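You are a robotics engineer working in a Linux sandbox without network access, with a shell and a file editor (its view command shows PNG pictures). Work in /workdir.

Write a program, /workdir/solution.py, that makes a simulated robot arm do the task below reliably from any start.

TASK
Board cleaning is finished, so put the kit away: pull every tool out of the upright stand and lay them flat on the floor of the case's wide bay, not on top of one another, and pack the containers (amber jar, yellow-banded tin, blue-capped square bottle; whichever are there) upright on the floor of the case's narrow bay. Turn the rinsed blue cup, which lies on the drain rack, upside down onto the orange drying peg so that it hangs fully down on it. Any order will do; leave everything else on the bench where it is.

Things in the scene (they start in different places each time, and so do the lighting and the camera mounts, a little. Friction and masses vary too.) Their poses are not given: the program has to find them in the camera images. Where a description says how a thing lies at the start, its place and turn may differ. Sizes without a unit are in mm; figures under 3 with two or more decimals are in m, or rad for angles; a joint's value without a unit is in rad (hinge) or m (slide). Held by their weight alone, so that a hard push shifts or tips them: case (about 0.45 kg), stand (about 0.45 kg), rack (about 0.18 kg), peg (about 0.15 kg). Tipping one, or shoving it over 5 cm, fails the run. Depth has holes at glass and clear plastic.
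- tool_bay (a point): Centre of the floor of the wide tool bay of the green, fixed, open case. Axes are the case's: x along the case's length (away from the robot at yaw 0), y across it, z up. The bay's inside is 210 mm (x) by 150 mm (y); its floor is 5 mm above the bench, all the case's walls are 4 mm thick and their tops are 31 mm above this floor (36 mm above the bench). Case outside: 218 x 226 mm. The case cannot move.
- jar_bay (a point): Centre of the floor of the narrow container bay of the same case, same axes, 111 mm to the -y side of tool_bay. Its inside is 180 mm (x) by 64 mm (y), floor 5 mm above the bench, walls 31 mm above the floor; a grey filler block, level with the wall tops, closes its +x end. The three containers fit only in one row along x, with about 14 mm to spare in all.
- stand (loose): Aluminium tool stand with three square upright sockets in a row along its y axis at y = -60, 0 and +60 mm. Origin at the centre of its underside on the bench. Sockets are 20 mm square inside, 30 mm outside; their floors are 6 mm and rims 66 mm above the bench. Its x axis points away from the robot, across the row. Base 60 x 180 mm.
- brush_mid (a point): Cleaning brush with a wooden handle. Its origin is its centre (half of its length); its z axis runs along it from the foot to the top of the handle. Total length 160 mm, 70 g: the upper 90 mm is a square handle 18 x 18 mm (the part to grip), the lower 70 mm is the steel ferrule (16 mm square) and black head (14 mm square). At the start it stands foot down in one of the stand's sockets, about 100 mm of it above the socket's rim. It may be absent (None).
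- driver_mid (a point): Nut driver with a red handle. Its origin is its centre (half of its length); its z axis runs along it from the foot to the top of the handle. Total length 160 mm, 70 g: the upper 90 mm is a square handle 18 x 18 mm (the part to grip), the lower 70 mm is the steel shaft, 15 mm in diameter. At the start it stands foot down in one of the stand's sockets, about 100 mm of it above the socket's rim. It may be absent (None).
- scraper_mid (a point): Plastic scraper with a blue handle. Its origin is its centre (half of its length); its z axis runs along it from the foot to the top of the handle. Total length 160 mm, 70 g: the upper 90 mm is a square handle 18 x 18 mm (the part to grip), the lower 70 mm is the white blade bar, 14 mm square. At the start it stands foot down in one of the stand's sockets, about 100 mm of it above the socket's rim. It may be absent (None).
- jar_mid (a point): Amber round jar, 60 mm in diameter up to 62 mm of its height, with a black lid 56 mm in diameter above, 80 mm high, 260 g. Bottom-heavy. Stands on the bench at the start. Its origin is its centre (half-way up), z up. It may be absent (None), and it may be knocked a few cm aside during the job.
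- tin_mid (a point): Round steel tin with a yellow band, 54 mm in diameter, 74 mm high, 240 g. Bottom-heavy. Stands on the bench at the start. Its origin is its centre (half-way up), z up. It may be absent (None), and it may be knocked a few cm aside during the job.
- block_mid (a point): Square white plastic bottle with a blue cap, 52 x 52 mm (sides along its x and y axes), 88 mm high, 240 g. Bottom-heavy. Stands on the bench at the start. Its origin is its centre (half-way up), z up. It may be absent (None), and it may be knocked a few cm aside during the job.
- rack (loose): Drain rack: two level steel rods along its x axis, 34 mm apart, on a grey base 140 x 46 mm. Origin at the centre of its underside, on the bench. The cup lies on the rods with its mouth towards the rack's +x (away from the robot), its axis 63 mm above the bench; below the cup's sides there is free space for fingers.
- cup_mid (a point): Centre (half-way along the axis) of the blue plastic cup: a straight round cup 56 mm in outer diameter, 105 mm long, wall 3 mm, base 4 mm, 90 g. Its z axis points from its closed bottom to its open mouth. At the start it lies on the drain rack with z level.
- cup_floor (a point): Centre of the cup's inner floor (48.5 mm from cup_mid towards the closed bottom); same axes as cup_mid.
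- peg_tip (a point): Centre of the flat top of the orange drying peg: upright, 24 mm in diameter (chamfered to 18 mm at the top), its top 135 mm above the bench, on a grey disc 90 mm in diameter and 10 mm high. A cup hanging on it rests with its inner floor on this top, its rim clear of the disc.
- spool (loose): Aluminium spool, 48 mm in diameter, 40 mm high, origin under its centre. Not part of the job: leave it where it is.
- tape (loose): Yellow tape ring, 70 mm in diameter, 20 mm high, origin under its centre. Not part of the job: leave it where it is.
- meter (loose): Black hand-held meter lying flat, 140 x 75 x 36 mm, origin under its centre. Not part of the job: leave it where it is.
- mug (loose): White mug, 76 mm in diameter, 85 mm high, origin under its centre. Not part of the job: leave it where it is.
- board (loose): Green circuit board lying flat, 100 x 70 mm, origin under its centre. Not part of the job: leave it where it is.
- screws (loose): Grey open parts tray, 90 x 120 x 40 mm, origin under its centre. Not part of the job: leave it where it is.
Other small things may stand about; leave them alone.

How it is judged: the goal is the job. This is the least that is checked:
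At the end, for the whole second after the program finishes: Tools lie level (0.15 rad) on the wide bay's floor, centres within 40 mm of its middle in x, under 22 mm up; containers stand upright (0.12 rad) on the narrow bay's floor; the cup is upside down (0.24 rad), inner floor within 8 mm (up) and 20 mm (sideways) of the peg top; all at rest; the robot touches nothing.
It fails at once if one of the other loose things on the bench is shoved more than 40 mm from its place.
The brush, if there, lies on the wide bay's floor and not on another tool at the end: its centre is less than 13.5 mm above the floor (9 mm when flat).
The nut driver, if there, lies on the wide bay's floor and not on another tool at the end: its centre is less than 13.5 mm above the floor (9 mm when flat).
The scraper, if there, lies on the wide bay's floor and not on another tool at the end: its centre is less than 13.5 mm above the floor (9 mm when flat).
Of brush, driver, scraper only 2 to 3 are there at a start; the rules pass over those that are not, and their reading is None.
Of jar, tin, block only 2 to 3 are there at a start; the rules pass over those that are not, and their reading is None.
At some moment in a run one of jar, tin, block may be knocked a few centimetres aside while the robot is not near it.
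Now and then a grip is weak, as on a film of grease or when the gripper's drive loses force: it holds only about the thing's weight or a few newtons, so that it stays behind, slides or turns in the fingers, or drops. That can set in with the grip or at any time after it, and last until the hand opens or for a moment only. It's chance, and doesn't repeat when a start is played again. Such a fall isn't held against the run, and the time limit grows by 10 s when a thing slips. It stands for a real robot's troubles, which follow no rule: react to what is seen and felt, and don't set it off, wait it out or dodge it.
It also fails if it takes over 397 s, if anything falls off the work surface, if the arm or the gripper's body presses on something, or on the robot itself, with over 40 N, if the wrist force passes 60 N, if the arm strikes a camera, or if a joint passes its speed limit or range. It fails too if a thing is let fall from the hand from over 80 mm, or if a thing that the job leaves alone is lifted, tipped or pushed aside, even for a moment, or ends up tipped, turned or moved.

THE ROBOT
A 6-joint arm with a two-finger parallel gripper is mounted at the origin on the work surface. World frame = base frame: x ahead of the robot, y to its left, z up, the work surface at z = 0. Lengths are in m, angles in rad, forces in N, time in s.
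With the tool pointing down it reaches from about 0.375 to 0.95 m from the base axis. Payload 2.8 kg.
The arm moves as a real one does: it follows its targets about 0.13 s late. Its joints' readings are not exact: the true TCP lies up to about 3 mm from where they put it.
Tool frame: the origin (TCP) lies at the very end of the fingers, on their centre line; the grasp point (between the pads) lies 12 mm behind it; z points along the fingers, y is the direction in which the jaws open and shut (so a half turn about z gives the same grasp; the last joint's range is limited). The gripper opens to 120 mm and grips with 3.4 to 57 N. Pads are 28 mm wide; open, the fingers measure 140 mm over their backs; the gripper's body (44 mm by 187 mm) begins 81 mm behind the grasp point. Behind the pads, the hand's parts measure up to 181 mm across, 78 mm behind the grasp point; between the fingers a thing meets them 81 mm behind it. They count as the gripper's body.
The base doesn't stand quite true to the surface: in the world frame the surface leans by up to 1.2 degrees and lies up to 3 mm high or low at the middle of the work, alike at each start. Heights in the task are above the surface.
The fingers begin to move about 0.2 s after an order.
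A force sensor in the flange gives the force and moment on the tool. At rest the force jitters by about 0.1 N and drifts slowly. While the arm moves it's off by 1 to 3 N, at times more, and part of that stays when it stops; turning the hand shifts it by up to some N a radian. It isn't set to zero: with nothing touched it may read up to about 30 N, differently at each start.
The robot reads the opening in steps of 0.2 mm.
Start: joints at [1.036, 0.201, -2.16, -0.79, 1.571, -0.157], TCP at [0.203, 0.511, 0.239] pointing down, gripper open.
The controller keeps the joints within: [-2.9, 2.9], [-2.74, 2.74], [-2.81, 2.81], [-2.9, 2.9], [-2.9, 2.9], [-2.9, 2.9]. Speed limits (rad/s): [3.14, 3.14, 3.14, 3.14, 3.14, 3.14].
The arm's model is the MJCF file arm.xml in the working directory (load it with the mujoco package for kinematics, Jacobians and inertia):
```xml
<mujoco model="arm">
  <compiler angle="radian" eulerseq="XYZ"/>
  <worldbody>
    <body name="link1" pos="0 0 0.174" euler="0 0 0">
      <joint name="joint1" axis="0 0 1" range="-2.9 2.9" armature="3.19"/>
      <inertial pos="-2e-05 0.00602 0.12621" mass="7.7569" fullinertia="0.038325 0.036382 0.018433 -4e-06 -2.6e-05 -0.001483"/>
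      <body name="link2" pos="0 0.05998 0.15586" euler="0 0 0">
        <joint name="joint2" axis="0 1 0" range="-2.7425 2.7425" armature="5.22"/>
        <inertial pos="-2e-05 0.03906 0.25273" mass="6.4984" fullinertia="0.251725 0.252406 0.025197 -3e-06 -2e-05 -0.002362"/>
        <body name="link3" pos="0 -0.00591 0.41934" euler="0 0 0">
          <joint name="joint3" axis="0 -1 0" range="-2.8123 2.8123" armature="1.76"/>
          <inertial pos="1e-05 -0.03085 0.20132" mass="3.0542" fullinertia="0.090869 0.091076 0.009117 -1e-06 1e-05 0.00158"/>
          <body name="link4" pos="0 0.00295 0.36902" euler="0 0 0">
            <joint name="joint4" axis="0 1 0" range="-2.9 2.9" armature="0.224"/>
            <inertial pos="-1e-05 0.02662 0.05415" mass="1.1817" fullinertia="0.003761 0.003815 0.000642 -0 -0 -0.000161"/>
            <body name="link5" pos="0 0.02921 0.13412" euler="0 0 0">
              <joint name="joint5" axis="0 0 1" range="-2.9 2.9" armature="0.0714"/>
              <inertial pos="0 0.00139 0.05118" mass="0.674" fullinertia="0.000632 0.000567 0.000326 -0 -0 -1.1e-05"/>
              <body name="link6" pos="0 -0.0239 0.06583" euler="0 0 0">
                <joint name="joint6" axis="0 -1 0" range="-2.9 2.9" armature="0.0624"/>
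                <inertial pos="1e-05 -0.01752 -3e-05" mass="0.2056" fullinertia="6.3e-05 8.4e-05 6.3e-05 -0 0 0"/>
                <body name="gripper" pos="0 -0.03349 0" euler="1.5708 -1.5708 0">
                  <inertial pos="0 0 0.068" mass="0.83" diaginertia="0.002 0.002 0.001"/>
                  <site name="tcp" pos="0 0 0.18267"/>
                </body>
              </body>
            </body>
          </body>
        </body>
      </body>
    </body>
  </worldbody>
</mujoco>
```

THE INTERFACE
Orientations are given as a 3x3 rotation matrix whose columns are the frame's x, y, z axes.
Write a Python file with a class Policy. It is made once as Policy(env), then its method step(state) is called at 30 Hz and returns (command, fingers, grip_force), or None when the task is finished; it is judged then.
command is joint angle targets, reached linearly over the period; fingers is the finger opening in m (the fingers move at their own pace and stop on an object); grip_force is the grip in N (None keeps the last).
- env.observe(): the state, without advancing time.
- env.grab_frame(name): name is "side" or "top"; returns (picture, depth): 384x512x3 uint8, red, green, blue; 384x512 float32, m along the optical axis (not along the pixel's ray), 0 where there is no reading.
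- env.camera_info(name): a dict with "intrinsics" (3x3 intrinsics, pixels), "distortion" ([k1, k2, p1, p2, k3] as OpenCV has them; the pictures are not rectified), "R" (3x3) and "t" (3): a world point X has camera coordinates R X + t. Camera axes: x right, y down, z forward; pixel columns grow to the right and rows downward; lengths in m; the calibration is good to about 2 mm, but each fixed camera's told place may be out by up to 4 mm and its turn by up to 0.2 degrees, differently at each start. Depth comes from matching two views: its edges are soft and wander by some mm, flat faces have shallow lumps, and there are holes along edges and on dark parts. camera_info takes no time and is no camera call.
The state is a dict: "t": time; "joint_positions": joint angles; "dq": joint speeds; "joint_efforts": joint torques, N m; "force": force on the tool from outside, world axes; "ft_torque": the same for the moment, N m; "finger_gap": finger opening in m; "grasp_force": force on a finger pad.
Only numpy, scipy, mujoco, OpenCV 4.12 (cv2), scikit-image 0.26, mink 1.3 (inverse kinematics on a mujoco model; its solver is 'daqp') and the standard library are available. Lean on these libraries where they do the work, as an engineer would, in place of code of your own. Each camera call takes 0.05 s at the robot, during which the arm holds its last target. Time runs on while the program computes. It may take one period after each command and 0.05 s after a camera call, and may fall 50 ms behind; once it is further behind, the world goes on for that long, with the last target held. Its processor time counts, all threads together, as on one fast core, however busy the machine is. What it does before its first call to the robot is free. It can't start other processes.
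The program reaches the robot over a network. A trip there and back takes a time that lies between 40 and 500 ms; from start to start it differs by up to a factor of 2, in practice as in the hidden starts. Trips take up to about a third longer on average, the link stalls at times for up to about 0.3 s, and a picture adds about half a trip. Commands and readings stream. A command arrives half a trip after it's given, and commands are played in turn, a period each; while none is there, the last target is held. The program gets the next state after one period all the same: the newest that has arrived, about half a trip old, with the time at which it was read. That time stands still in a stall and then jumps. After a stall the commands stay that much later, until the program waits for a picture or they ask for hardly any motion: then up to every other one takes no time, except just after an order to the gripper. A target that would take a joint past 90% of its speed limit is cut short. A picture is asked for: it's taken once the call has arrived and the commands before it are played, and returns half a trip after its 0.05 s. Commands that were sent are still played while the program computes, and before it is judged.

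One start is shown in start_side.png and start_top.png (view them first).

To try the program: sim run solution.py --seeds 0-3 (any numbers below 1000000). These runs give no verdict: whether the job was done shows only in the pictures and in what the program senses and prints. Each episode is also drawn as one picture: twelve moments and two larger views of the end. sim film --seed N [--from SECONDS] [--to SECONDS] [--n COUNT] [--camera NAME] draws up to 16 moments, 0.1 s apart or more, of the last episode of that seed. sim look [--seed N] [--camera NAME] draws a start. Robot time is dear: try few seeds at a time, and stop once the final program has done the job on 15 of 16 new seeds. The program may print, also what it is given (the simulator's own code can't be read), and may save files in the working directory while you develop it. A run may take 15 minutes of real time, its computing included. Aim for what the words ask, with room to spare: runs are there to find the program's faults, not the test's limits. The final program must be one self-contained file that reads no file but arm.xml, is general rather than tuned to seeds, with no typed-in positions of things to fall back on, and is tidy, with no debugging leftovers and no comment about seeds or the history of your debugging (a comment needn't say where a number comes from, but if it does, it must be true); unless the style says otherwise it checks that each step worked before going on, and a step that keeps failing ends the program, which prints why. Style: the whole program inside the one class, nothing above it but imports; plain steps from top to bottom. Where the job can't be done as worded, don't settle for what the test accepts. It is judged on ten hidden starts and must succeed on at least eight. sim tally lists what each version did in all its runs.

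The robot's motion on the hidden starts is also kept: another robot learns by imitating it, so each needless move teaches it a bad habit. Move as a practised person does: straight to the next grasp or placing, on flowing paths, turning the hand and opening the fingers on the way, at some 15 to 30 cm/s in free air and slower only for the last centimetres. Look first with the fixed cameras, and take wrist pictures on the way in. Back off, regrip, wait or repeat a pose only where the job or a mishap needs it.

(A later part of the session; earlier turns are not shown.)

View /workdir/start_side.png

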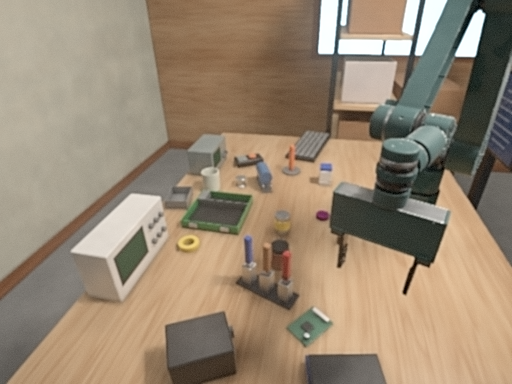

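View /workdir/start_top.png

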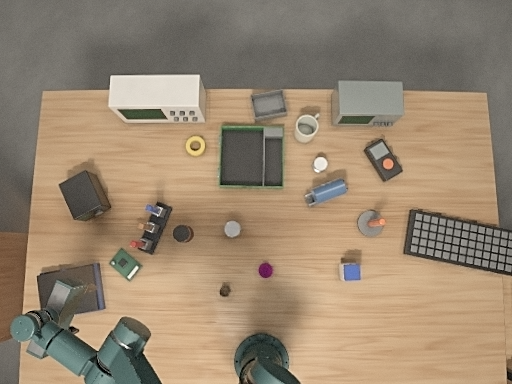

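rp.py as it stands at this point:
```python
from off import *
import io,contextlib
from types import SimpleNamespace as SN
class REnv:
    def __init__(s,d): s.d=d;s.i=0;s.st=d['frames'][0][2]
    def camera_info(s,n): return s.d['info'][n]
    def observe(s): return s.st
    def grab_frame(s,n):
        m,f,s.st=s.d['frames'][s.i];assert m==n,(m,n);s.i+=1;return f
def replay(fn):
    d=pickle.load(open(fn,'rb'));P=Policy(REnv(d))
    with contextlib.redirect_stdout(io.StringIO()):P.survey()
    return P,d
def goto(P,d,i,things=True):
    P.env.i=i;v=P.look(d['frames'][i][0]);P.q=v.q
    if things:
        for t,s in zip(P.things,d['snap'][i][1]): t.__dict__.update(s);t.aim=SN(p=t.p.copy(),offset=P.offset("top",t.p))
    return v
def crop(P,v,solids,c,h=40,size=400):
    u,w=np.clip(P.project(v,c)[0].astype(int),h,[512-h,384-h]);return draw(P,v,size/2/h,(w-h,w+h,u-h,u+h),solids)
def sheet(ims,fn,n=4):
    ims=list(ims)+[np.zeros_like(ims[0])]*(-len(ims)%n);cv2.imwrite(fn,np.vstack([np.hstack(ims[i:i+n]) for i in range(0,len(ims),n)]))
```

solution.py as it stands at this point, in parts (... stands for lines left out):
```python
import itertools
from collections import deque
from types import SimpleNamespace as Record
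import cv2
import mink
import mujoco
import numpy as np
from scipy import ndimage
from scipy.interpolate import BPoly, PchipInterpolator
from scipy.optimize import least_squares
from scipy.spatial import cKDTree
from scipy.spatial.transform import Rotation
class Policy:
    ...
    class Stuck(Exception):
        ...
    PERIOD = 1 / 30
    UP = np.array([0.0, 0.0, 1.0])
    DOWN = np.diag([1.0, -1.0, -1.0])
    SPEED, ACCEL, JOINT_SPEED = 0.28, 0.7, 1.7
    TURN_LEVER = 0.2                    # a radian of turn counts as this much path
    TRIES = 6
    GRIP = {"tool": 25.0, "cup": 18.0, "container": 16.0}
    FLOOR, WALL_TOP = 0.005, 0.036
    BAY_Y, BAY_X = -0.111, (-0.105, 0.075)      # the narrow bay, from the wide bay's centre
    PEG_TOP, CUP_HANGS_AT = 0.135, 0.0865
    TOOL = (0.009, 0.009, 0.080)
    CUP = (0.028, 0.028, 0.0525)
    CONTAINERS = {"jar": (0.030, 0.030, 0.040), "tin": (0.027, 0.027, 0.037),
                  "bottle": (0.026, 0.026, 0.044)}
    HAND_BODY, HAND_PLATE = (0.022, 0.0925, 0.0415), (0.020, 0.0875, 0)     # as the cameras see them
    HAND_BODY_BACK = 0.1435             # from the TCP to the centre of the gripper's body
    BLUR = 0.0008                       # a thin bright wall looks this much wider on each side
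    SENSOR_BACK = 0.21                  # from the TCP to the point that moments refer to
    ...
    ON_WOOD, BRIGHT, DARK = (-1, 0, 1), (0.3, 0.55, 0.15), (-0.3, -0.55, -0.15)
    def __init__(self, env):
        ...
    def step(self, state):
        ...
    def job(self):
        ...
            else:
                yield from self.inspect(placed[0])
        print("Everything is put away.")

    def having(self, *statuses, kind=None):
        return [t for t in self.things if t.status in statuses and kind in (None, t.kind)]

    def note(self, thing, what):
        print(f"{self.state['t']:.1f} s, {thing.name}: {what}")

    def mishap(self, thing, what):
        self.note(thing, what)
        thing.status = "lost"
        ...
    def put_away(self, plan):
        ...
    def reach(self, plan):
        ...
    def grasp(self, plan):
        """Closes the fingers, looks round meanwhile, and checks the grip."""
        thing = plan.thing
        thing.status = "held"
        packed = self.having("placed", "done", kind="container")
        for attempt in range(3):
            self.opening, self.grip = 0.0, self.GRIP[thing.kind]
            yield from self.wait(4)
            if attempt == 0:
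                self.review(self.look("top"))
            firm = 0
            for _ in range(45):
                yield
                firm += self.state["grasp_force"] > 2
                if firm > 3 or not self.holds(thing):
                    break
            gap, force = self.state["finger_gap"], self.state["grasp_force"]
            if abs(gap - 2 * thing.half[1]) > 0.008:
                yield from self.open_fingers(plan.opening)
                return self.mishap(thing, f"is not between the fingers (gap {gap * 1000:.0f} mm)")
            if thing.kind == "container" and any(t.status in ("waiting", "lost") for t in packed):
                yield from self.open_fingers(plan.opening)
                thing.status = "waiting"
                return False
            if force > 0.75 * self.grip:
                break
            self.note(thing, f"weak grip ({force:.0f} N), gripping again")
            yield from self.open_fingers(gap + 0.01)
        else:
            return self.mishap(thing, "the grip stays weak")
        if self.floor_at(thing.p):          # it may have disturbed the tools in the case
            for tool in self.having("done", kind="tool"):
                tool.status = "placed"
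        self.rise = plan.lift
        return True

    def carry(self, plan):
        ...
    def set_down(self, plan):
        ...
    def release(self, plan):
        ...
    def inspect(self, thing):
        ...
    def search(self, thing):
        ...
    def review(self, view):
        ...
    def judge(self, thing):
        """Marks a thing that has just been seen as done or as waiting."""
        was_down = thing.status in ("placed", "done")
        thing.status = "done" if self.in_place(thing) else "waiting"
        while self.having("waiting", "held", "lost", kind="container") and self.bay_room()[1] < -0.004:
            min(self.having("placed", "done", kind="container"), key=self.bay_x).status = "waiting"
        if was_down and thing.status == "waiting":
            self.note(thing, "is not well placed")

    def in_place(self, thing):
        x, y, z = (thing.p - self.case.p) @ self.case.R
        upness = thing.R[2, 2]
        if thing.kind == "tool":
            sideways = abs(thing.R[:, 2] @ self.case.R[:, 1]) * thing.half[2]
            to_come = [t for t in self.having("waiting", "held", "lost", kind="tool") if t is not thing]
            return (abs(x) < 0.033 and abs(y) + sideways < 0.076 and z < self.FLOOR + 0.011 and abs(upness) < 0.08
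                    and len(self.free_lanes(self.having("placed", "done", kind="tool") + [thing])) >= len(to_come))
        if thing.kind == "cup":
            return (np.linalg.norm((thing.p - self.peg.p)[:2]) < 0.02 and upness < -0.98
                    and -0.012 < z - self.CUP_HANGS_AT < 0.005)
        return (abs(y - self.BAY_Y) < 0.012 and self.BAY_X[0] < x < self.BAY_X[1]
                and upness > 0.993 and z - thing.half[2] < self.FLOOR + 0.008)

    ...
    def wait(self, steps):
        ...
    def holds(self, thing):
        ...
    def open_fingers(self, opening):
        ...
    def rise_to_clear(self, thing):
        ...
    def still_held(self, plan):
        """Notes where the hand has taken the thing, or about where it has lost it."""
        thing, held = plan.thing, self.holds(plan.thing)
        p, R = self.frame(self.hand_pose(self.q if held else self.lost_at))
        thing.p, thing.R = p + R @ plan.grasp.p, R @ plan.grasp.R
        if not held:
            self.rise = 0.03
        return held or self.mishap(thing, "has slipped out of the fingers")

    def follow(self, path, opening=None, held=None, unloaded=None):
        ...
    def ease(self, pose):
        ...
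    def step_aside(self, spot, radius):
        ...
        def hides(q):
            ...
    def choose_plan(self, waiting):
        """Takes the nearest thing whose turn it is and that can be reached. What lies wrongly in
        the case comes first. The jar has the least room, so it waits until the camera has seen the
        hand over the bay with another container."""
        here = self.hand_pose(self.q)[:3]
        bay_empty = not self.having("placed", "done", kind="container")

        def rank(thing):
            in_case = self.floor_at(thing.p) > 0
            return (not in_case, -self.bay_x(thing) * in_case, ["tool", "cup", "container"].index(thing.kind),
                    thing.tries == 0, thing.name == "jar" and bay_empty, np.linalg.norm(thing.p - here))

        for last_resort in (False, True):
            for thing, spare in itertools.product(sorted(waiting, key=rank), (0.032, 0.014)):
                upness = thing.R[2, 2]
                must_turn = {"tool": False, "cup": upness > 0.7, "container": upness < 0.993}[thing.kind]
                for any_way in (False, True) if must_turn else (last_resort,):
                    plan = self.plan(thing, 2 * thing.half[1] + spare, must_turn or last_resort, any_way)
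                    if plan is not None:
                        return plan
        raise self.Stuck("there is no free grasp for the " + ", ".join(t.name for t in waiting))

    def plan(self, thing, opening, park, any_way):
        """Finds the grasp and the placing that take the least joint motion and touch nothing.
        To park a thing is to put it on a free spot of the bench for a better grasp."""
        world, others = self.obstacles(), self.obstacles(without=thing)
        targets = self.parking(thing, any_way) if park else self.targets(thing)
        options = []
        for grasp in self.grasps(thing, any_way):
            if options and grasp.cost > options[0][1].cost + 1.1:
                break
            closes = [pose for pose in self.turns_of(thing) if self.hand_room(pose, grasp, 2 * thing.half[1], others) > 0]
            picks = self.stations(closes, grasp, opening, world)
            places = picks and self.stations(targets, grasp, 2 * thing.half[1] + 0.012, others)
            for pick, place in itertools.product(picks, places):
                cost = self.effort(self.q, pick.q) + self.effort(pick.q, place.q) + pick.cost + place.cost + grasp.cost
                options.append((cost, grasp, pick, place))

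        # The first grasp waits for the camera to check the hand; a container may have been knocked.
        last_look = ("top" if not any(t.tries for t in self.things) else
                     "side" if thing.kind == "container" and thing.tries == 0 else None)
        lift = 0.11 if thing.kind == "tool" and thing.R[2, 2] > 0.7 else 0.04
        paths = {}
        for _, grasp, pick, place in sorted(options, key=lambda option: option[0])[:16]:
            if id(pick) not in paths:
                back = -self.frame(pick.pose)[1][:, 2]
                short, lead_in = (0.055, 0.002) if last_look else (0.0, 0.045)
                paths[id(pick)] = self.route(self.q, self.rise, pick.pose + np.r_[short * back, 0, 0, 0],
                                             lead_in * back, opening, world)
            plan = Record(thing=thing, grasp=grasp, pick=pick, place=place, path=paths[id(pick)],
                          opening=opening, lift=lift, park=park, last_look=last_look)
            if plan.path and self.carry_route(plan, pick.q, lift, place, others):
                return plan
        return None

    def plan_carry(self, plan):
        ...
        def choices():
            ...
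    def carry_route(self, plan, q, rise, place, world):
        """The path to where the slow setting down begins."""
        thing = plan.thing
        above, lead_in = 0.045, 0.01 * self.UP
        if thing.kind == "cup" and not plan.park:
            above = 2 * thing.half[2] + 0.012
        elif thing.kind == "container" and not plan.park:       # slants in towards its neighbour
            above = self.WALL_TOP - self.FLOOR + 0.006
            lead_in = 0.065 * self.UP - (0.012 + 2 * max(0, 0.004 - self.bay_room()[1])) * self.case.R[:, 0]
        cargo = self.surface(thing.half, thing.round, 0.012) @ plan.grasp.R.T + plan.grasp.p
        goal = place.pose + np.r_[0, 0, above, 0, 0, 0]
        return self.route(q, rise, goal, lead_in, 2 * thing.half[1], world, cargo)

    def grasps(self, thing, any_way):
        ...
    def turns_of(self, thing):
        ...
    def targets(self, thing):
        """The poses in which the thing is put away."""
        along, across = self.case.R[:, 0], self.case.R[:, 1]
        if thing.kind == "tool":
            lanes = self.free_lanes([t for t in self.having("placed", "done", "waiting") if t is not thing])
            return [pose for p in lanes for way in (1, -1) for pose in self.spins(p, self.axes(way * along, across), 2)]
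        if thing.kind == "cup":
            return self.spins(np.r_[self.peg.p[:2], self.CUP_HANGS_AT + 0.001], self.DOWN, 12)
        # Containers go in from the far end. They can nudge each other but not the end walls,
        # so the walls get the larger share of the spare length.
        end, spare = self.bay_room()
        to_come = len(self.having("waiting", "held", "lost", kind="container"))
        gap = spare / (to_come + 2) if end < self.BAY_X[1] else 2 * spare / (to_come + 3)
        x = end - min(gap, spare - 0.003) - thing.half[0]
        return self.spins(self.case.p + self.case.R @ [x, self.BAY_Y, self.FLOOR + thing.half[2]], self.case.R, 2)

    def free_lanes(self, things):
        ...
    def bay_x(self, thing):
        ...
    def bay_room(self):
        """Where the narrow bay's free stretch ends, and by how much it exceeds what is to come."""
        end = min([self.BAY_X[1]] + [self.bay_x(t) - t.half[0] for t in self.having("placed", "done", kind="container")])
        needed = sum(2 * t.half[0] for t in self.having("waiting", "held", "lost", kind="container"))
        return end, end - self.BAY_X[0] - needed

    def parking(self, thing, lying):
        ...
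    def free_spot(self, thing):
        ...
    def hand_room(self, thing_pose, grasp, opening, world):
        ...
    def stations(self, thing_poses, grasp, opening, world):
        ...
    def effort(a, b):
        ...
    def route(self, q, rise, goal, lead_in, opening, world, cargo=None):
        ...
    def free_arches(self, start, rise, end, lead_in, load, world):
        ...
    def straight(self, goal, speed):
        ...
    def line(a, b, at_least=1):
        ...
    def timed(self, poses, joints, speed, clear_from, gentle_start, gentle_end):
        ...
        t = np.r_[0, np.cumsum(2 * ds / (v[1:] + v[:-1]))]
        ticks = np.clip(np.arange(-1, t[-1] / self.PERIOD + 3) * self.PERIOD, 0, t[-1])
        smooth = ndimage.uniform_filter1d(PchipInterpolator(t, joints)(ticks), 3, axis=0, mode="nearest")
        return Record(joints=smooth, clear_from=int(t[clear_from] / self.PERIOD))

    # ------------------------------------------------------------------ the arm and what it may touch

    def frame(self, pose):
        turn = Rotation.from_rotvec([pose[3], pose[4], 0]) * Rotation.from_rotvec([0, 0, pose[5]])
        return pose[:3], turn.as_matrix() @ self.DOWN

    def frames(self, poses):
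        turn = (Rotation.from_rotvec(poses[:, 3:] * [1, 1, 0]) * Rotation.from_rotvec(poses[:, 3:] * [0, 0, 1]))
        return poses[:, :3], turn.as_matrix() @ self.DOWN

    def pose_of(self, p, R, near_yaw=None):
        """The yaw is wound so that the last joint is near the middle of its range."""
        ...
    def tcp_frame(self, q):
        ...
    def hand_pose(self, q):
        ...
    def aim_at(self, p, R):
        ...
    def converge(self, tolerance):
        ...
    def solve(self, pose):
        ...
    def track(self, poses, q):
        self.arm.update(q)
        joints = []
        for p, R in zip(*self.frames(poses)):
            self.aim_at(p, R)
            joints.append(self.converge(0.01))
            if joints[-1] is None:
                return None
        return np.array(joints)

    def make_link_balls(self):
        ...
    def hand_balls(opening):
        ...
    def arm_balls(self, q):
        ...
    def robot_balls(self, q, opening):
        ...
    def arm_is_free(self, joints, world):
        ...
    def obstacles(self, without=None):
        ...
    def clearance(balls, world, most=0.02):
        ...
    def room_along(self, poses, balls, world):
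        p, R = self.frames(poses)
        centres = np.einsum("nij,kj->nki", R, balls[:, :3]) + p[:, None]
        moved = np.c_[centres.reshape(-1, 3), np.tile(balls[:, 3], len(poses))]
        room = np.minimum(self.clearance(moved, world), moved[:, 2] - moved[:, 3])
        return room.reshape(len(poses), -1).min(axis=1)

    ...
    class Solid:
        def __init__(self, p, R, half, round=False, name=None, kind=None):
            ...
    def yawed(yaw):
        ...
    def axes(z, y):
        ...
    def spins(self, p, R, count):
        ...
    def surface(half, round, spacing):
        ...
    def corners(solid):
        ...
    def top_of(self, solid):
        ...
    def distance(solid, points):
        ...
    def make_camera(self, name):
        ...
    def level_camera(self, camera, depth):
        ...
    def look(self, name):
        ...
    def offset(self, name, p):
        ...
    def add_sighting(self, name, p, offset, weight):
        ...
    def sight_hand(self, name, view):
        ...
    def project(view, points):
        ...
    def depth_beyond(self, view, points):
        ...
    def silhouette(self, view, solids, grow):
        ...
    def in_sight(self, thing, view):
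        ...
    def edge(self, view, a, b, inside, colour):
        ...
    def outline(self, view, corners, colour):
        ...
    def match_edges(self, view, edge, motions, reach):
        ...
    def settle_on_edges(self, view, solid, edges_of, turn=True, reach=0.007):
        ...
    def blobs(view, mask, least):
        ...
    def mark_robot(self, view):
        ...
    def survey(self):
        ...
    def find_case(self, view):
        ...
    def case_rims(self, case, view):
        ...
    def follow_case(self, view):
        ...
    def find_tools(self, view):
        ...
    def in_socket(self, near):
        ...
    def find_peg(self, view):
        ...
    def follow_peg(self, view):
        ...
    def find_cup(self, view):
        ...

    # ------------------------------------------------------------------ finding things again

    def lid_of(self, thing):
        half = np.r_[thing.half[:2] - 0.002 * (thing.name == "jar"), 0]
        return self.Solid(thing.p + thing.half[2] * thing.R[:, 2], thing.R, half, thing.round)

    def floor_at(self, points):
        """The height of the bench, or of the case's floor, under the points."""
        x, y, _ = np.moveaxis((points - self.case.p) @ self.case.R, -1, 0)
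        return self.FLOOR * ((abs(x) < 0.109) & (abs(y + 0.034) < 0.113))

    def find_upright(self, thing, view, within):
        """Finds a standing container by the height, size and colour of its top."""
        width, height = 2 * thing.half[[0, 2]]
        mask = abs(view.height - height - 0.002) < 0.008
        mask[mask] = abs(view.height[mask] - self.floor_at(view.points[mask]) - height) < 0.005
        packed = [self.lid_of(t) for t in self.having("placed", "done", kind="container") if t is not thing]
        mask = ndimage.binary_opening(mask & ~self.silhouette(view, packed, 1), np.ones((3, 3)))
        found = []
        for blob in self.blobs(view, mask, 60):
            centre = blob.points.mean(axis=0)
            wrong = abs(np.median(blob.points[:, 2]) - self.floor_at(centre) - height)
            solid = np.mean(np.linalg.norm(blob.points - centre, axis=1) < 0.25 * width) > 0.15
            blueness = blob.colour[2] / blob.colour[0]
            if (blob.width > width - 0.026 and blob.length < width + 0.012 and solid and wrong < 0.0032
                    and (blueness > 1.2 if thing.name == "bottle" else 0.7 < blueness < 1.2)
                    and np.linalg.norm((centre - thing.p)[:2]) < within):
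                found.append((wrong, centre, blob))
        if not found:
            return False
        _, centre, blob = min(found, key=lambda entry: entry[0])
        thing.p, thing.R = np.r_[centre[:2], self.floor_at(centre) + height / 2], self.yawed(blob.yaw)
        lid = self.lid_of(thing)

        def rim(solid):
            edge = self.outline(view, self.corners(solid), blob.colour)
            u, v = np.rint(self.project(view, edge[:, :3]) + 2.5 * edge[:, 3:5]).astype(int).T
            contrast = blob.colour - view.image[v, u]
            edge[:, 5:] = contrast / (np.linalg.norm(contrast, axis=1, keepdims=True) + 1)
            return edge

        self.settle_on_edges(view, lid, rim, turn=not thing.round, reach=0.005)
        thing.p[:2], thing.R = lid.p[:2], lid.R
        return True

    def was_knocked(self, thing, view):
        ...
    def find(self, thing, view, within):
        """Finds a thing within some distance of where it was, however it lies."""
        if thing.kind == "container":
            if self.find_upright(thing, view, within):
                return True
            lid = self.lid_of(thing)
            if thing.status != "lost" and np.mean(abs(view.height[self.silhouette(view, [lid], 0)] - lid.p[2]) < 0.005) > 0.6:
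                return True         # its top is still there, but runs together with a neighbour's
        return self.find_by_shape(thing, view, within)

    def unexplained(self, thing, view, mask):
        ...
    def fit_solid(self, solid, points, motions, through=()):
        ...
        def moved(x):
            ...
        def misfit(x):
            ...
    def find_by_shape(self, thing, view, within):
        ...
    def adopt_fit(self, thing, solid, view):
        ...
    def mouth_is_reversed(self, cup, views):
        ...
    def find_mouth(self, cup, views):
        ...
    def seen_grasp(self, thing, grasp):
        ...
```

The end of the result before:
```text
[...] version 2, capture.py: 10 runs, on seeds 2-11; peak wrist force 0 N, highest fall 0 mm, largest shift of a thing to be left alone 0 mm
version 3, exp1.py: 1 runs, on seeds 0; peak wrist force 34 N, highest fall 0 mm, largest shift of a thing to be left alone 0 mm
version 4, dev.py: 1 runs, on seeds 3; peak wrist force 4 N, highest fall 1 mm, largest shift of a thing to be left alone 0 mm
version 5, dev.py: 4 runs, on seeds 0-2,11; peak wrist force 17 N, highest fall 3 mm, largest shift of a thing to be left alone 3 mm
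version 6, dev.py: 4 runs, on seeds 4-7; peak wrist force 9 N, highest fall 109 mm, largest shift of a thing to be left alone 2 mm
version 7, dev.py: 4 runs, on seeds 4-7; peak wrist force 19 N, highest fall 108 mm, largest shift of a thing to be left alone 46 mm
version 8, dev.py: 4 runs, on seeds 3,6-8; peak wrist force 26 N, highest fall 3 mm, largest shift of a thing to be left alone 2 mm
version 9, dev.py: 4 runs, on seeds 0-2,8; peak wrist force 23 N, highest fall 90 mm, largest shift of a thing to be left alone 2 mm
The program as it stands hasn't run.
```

```bash
cd /workdir && export OMP_NUM_THREADS=1 && cat > t1.py <<'E'
from rp import *
import glob
orig=Policy.blobs
rows=[]
def probe(P,t,v,tag):
    width,height=2*t.half[[0,2]]
    import copy
    c=copy.copy(t); c.p=t.p.copy()
    got=[]
    def b(view,mask,least):
        r=orig(view,mask,least); got.extend(r); return r
    P.blobs=b
    ok=P.find_upright(c,v,1.0); del P.blobs
    if ok:
        bl=min(got,key=lambda b:np.linalg.norm(b.centre-c.p[:2]))
        lid=P.lid_of(c); lid.half=lid.half*.65
        m=P.silhouette(v,[lid],0); h=v.height[m]-lid.p[2]
        print(tag,t.name,'w-%.0f l%+.0f'%((width-bl.width)*1e3,(bl.length-width)*1e3),'flat %.2f'%np.mean(abs(h)<.005),'holes %.2f'%np.mean(v.depth[m]==0), 'robot %.2f'%np.mean(v.robot[m]))
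P,d=replay('data/r17680_4838.pkl'); v=goto(P,d,18)
for t in P.things:
    if t.kind=='container': probe(P,t,v,'BAD')
for i in range(12):
    with contextlib.redirect_stdout(io.StringIO()):
        P=Policy(Env(load(i),0));P.survey()
    v=P.look('top')
    for t in P.things:
        if t.kind=='container': probe(P,t,v,'s%d'%i)
for fn in sorted(glob.glob('data/r*.pkl'))[-8:-4]:
    P,d=replay(fn); i=max(k for k,f in enumerate(d['frames']) if f[0]=='top'); v=goto(P,d,i)
    for t in P.things:
        if t.kind=='container': probe(P,t,v,fn)
E
python t1.py
```

```text
BAD jar w-13 l-13 flat 0.97 holes 0.00 robot 0.00
BAD bottle w-17 l-6 flat 0.62 holes 0.00 robot 0.00
s0 jar w-12 l-11 flat 1.00 holes 0.00 robot 0.00
s0 bottle w-7 l-7 flat 1.00 holes 0.00 robot 0.00
s1 jar w-12 l-9 flat 1.00 holes 0.00 robot 0.00
s1 tin w-14 l-11 flat 1.00 holes 0.00 robot 0.00
s1 bottle w-4 l-1 flat 1.00 holes 0.00 robot 0.00
s2 jar w-10 l-10 flat 1.00 holes 0.00 robot 0.00
s2 bottle w-5 l-4 flat 1.00 holes 0.00 robot 0.00
s3 jar w-9 l-7 flat 1.00 holes 0.00 robot 0.00
s3 tin w-10 l-9 flat 1.00 holes 0.00 robot 0.00
s3 bottle w-5 l-4 flat 1.00 holes 0.00 robot 0.00
s4 tin w-11 l-6 flat 1.00 holes 0.00 robot 0.00
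s4 bottle w-3 l-3 flat 1.00 holes 0.00 robot 0.00
s5 tin w-15 l-11 flat 1.00 holes 0.00 robot 0.00
s5 bottle w-0 l-0 flat 1.00 holes 0.00 robot 0.00
s6 jar w-12 l-6 flat 1.00 holes 0.00 robot 0.00
s6 tin w-8 l-6 flat 0.99 holes 0.00 robot 0.00
s6 bottle w-9 l-8 flat 0.96 holes 0.00 robot 0.00
s7 jar w-11 l-9 flat 1.00 holes 0.00 robot 0.00
s7 tin w-8 l-6 flat 1.00 holes 0.00 robot 0.00
s7 bottle w-11 l-4 flat 1.00 holes 0.00 robot 0.00
s8 jar w-10 l-9 flat 1.00 holes 0.00 robot 0.00
s8 bottle w-1 l+6 flat 1.00 holes 0.00 robot 0.00
s9 tin w-11 l-11 flat 1.00 holes 0.00 robot 0.00
s9 bottle w-11 l-5 flat 1.00 holes 0.00 robot 0.00
s10 tin w-11 l-7 flat 1.00 holes 0.00 robot 0.00
s10 bottle w-8 l-3 flat 1.00 holes 0.00 robot 0.00
s11 jar w-12 l-10 flat 1.00 holes 0.00 robot 0.00
s11 bottle w-9 l-5 flat 1.00 holes 0.00 robot 0.00
```

```bash
cd /workdir && export OMP_NUM_THREADS=1 && cat > e1.py <<'E'
exec(open('ed.py').read())
rep('''        elif thing.kind == "container" and not plan.park:       # slants in towards its neighbour
            above = self.WALL_TOP - self.FLOOR + 0.006
            lead_in = 0.065 * self.UP - (0.012 + 2 * max(0, 0.004 - self.bay_room()[1])) * self.case.R[:, 0]
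''','''        elif thing.kind == "container" and not plan.park:
            above, lead_in = self.WALL_TOP - self.FLOOR + 0.006, 0.022 * self.UP
            if self.packed():               # it slants in towards its neighbour
                lead_in -= (0.016 + max(0, 0.004 - self.bay_room()[1])) * self.case.R[:, 0]
''')
rep('''    def note(self, thing, what):''','''    def packed(self):
        return self.having("placed", "done", kind="container")

    def to_come(self, kind):
        return self.having("waiting", "held", "lost", kind=kind)

    def note(self, thing, what):''')
rep('packed = self.having("placed", "done", kind="container")\n','packed = self.packed()\n')
rep('''while self.having("waiting", "held", "lost", kind="container") and''','''while self.to_come("container") and self.packed() and''')
rep('min(self.having("placed", "done", kind="container"), key','min(self.packed(), key')
rep('''            to_come = [t for t in self.having("waiting", "held", "lost", kind="tool") if t is not thing]
            return (abs(x) < 0.033 and abs(y) + sideways < 0.076 and z < self.FLOOR + 0.011 and abs(upness) < 0.08
                    and len(self.free_lanes(self.having("placed", "done", kind="tool") + [thing])) >= len(to_come))
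''','''            lanes = self.free_lanes(self.having("placed", "done", kind="tool") + [thing])
            return (abs(x) < 0.033 and abs(y) + sideways < 0.076 and z < self.FLOOR + 0.011 and abs(upness) < 0.08
                    and len(lanes) >= sum(t is not thing for t in self.to_come("tool")))
''')
rep('''        bay_empty = not self.having("placed", "done", kind="container")\n''','')
rep('thing.name == "jar" and bay_empty,','thing.name == "jar" and not self.packed(),')
rep('to_come = len(self.having("waiting", "held", "lost", kind="container"))','to_come = len(self.to_come("container"))')
rep('for t in self.having("placed", "done", kind="container")])','for t in self.packed()])')
rep('for t in self.having("waiting", "held", "lost", kind="container"))','for t in self.to_come("container"))')
rep('[self.lid_of(t) for t in self.having("placed", "done", kind="container") if','[self.lid_of(t) for t in self.packed() if')
# flatness
rep('''    def floor_at(self, points):''','''    def level_share(self, lid, view):
        """The share of a lid's pixels that the camera sees at the lid's height."""
        return np.mean(abs(view.height[self.silhouette(view, [lid], 0)] - lid.p[2]) < 0.005)

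    def floor_at(self, points):''')
rep('''            wrong = abs(np.median(blob.points[:, 2]) - self.floor_at(centre) - height)
            solid = np.mean(np.linalg.norm(blob.points - centre, axis=1) < 0.25 * width) > 0.15
''','''            top = self.floor_at(centre) + height
            wrong = abs(np.median(blob.points[:, 2]) - top)
            middle = self.Solid(np.r_[centre[:2], top], np.eye(3), (0.32 * width, 0.32 * width, 0), True)
''')
rep('''            if (blob.width > width - 0.026 and blob.length < width + 0.012 and solid and wrong < 0.0032
                    and (blueness''','''            if (blob.width > width - 0.022 and blob.length < width + 0.012
                    and wrong < 0.0032 and self.level_share(middle, view) > 0.8
                    and (blueness''')
rep('''            lid = self.lid_of(thing)
            if thing.status != "lost" and np.mean(abs(view.height[self.silhouette(view, [lid], 0)] - lid.p[2]) < 0.005) > 0.6:
''','''            if thing.status != "lost" and self.level_share(self.lid_of(thing), view) > 0.6:
''')
rep('''    def frame(self, pose):
        turn = Rotation.from_rotvec([pose[3], pose[4], 0]) * Rotation.from_rotvec([0, 0, pose[5]])
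        return pose[:3], turn.as_matrix() @ self.DOWN

    def frames(self, poses):
        turn = (Rotation.from_rotvec(poses[:, 3:] * [1, 1, 0]) * Rotation.from_rotvec(poses[:, 3:] * [0, 0, 1]))
        return poses[:, :3], turn.as_matrix() @ self.DOWN
''','''    def frame(self, pose):
        """The place and the axes of a hand pose, or of each in a row of poses."""
        turn = Rotation.from_rotvec(pose[..., 3:] * [1, 1, 0]) * Rotation.from_rotvec(pose[..., 3:] * [0, 0, 1])
        return pose[..., :3], turn.as_matrix() @ self.DOWN
''')
rep('self.frames(','self.frame(')
save()
E
python e1.py && python t1.py 2>&1 | cut -c1-40 | tr '\n' ';'; echo; cat seq.py; awk 'length>120' solution.py | wc -l; ls -t data | head
```

```text
BAD jar w-13 l-13 flat 0.97 holes 0.00 r;BAD bottle w-17 l-6 flat 0.62 holes 0.00;s0 jar w-12 l-11 flat 1.00 holes 0.00 ro;s0 bottle w-7 l-7 flat 1.00 holes 0.00 r;s1 jar w-12 l-9 flat 1.00 holes 0.00 rob;s1 tin w-14 l-11 flat 1.00 holes 0.00 ro;s1 bottle w-4 l-1 flat 1.00 holes 0.00 r;s2 jar w-10 l-10 flat 1.00 holes 0.00 ro;s2 bottle w-5 l-4 flat 1.00 holes 0.00 r;s3 jar w-9 l-7 flat 1.00 holes 0.00 robo;s3 tin w-10 l-9 flat 1.00 holes 0.00 rob;s3 bottle w-5 l-4 flat 1.00 holes 0.00 r;s4 tin w-11 l-6 flat 1.00 holes 0.00 rob;s4 bottle w-3 l-3 flat 1.00 holes 0.00 r;s5 tin w-15 l-11 flat 1.00 holes 0.00 ro;s5 bottle w-0 l-0 flat 1.00 holes 0.00 r;s6 jar w-12 l-6 flat 1.00 holes 0.00 rob;s6 tin w-8 l-6 flat 0.99 holes 0.00 robo;s6 bottle w-9 l-8 flat 0.96 holes 0.00 r;s7 jar w-11 l-9 flat 1.00 holes 0.00 rob;s7 tin w-8 l-6 flat 1.00 holes 0.00 robo;s7 bottle w-11 l-4 flat 1.00 holes 0.00 ;s8 jar w-10 l-9 flat 1.00 holes 0.00 rob;s8 bottle w-1 l+6 flat 1.00 holes 0.00 r;s9 tin w-11 l-11 flat 1.00 holes 0.00 ro;s9 bottle w-11 l-5 flat 1.00 holes 0.00 ;s10 tin w-11 l-7 flat 1.00 holes 0.00 ro;s10 bottle w-8 l-3 flat 1.00 holes 0.00 ;s11 jar w-12 l-10 flat 1.00 holes 0.00 r;s11 bottle w-9 l-5 flat 1.00 holes 0.00 ;
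from rp import *
np.set_printoptions(precision=1)
def seq(d,i):
    P=Policy(Env(d))
    with contextlib.redirect_stdout(io.StringIO()):P.survey()
    out=[];T=0
    while True:
        w=[t for t in P.things if t.status=='waiting']
        if not w:break
        a=time.process_time()
        try:p=P.choose_plan(w)
        except P.Stuck as e: out.append('STUCK %s'%e);break
        a=time.process_time()-a;p.thing.tries+=1
        P.q=p.pick.q;P.rise=p.lift;t=p.thing;t.status='held';b=time.process_time();c=P.plan_carry(p);b=time.process_time()-b
        if c is None: out.append('NOCARRY');break
        P.q=p.place.q;pp,R=P.frame(p.place.pose);t.p,t.R=pp+R@p.grasp.p,R@p.grasp.R;t.status='done';P.rise=P.rise_to_clear(t);P.opening=2*t.half[1]+.012
        out.append('%s %.0f/%.0f[%.2f %.2f|%.1f %.1f]'%(t.name[:4],*[np.degrees(np.linalg.norm(x.pose[3:5])) for x in(p.pick,p.place)],a,b,len(p.path.joints)/30,len(c.joints)/30))
    print(i,*out)
if __name__=='__main__':
  for i in map(int,sys.argv[1:]): seq(load(i),i)
12
r17680_4838.pkl
r17667_4844.pkl
r17629_4834.pkl
r17626_4837.pkl
r17402_29650.pkl
r17399_29647.pkl
r17389_29649.pkl
r17381_29643.pkl
r17013_22027.pkl
r16998_22030.pkl
```

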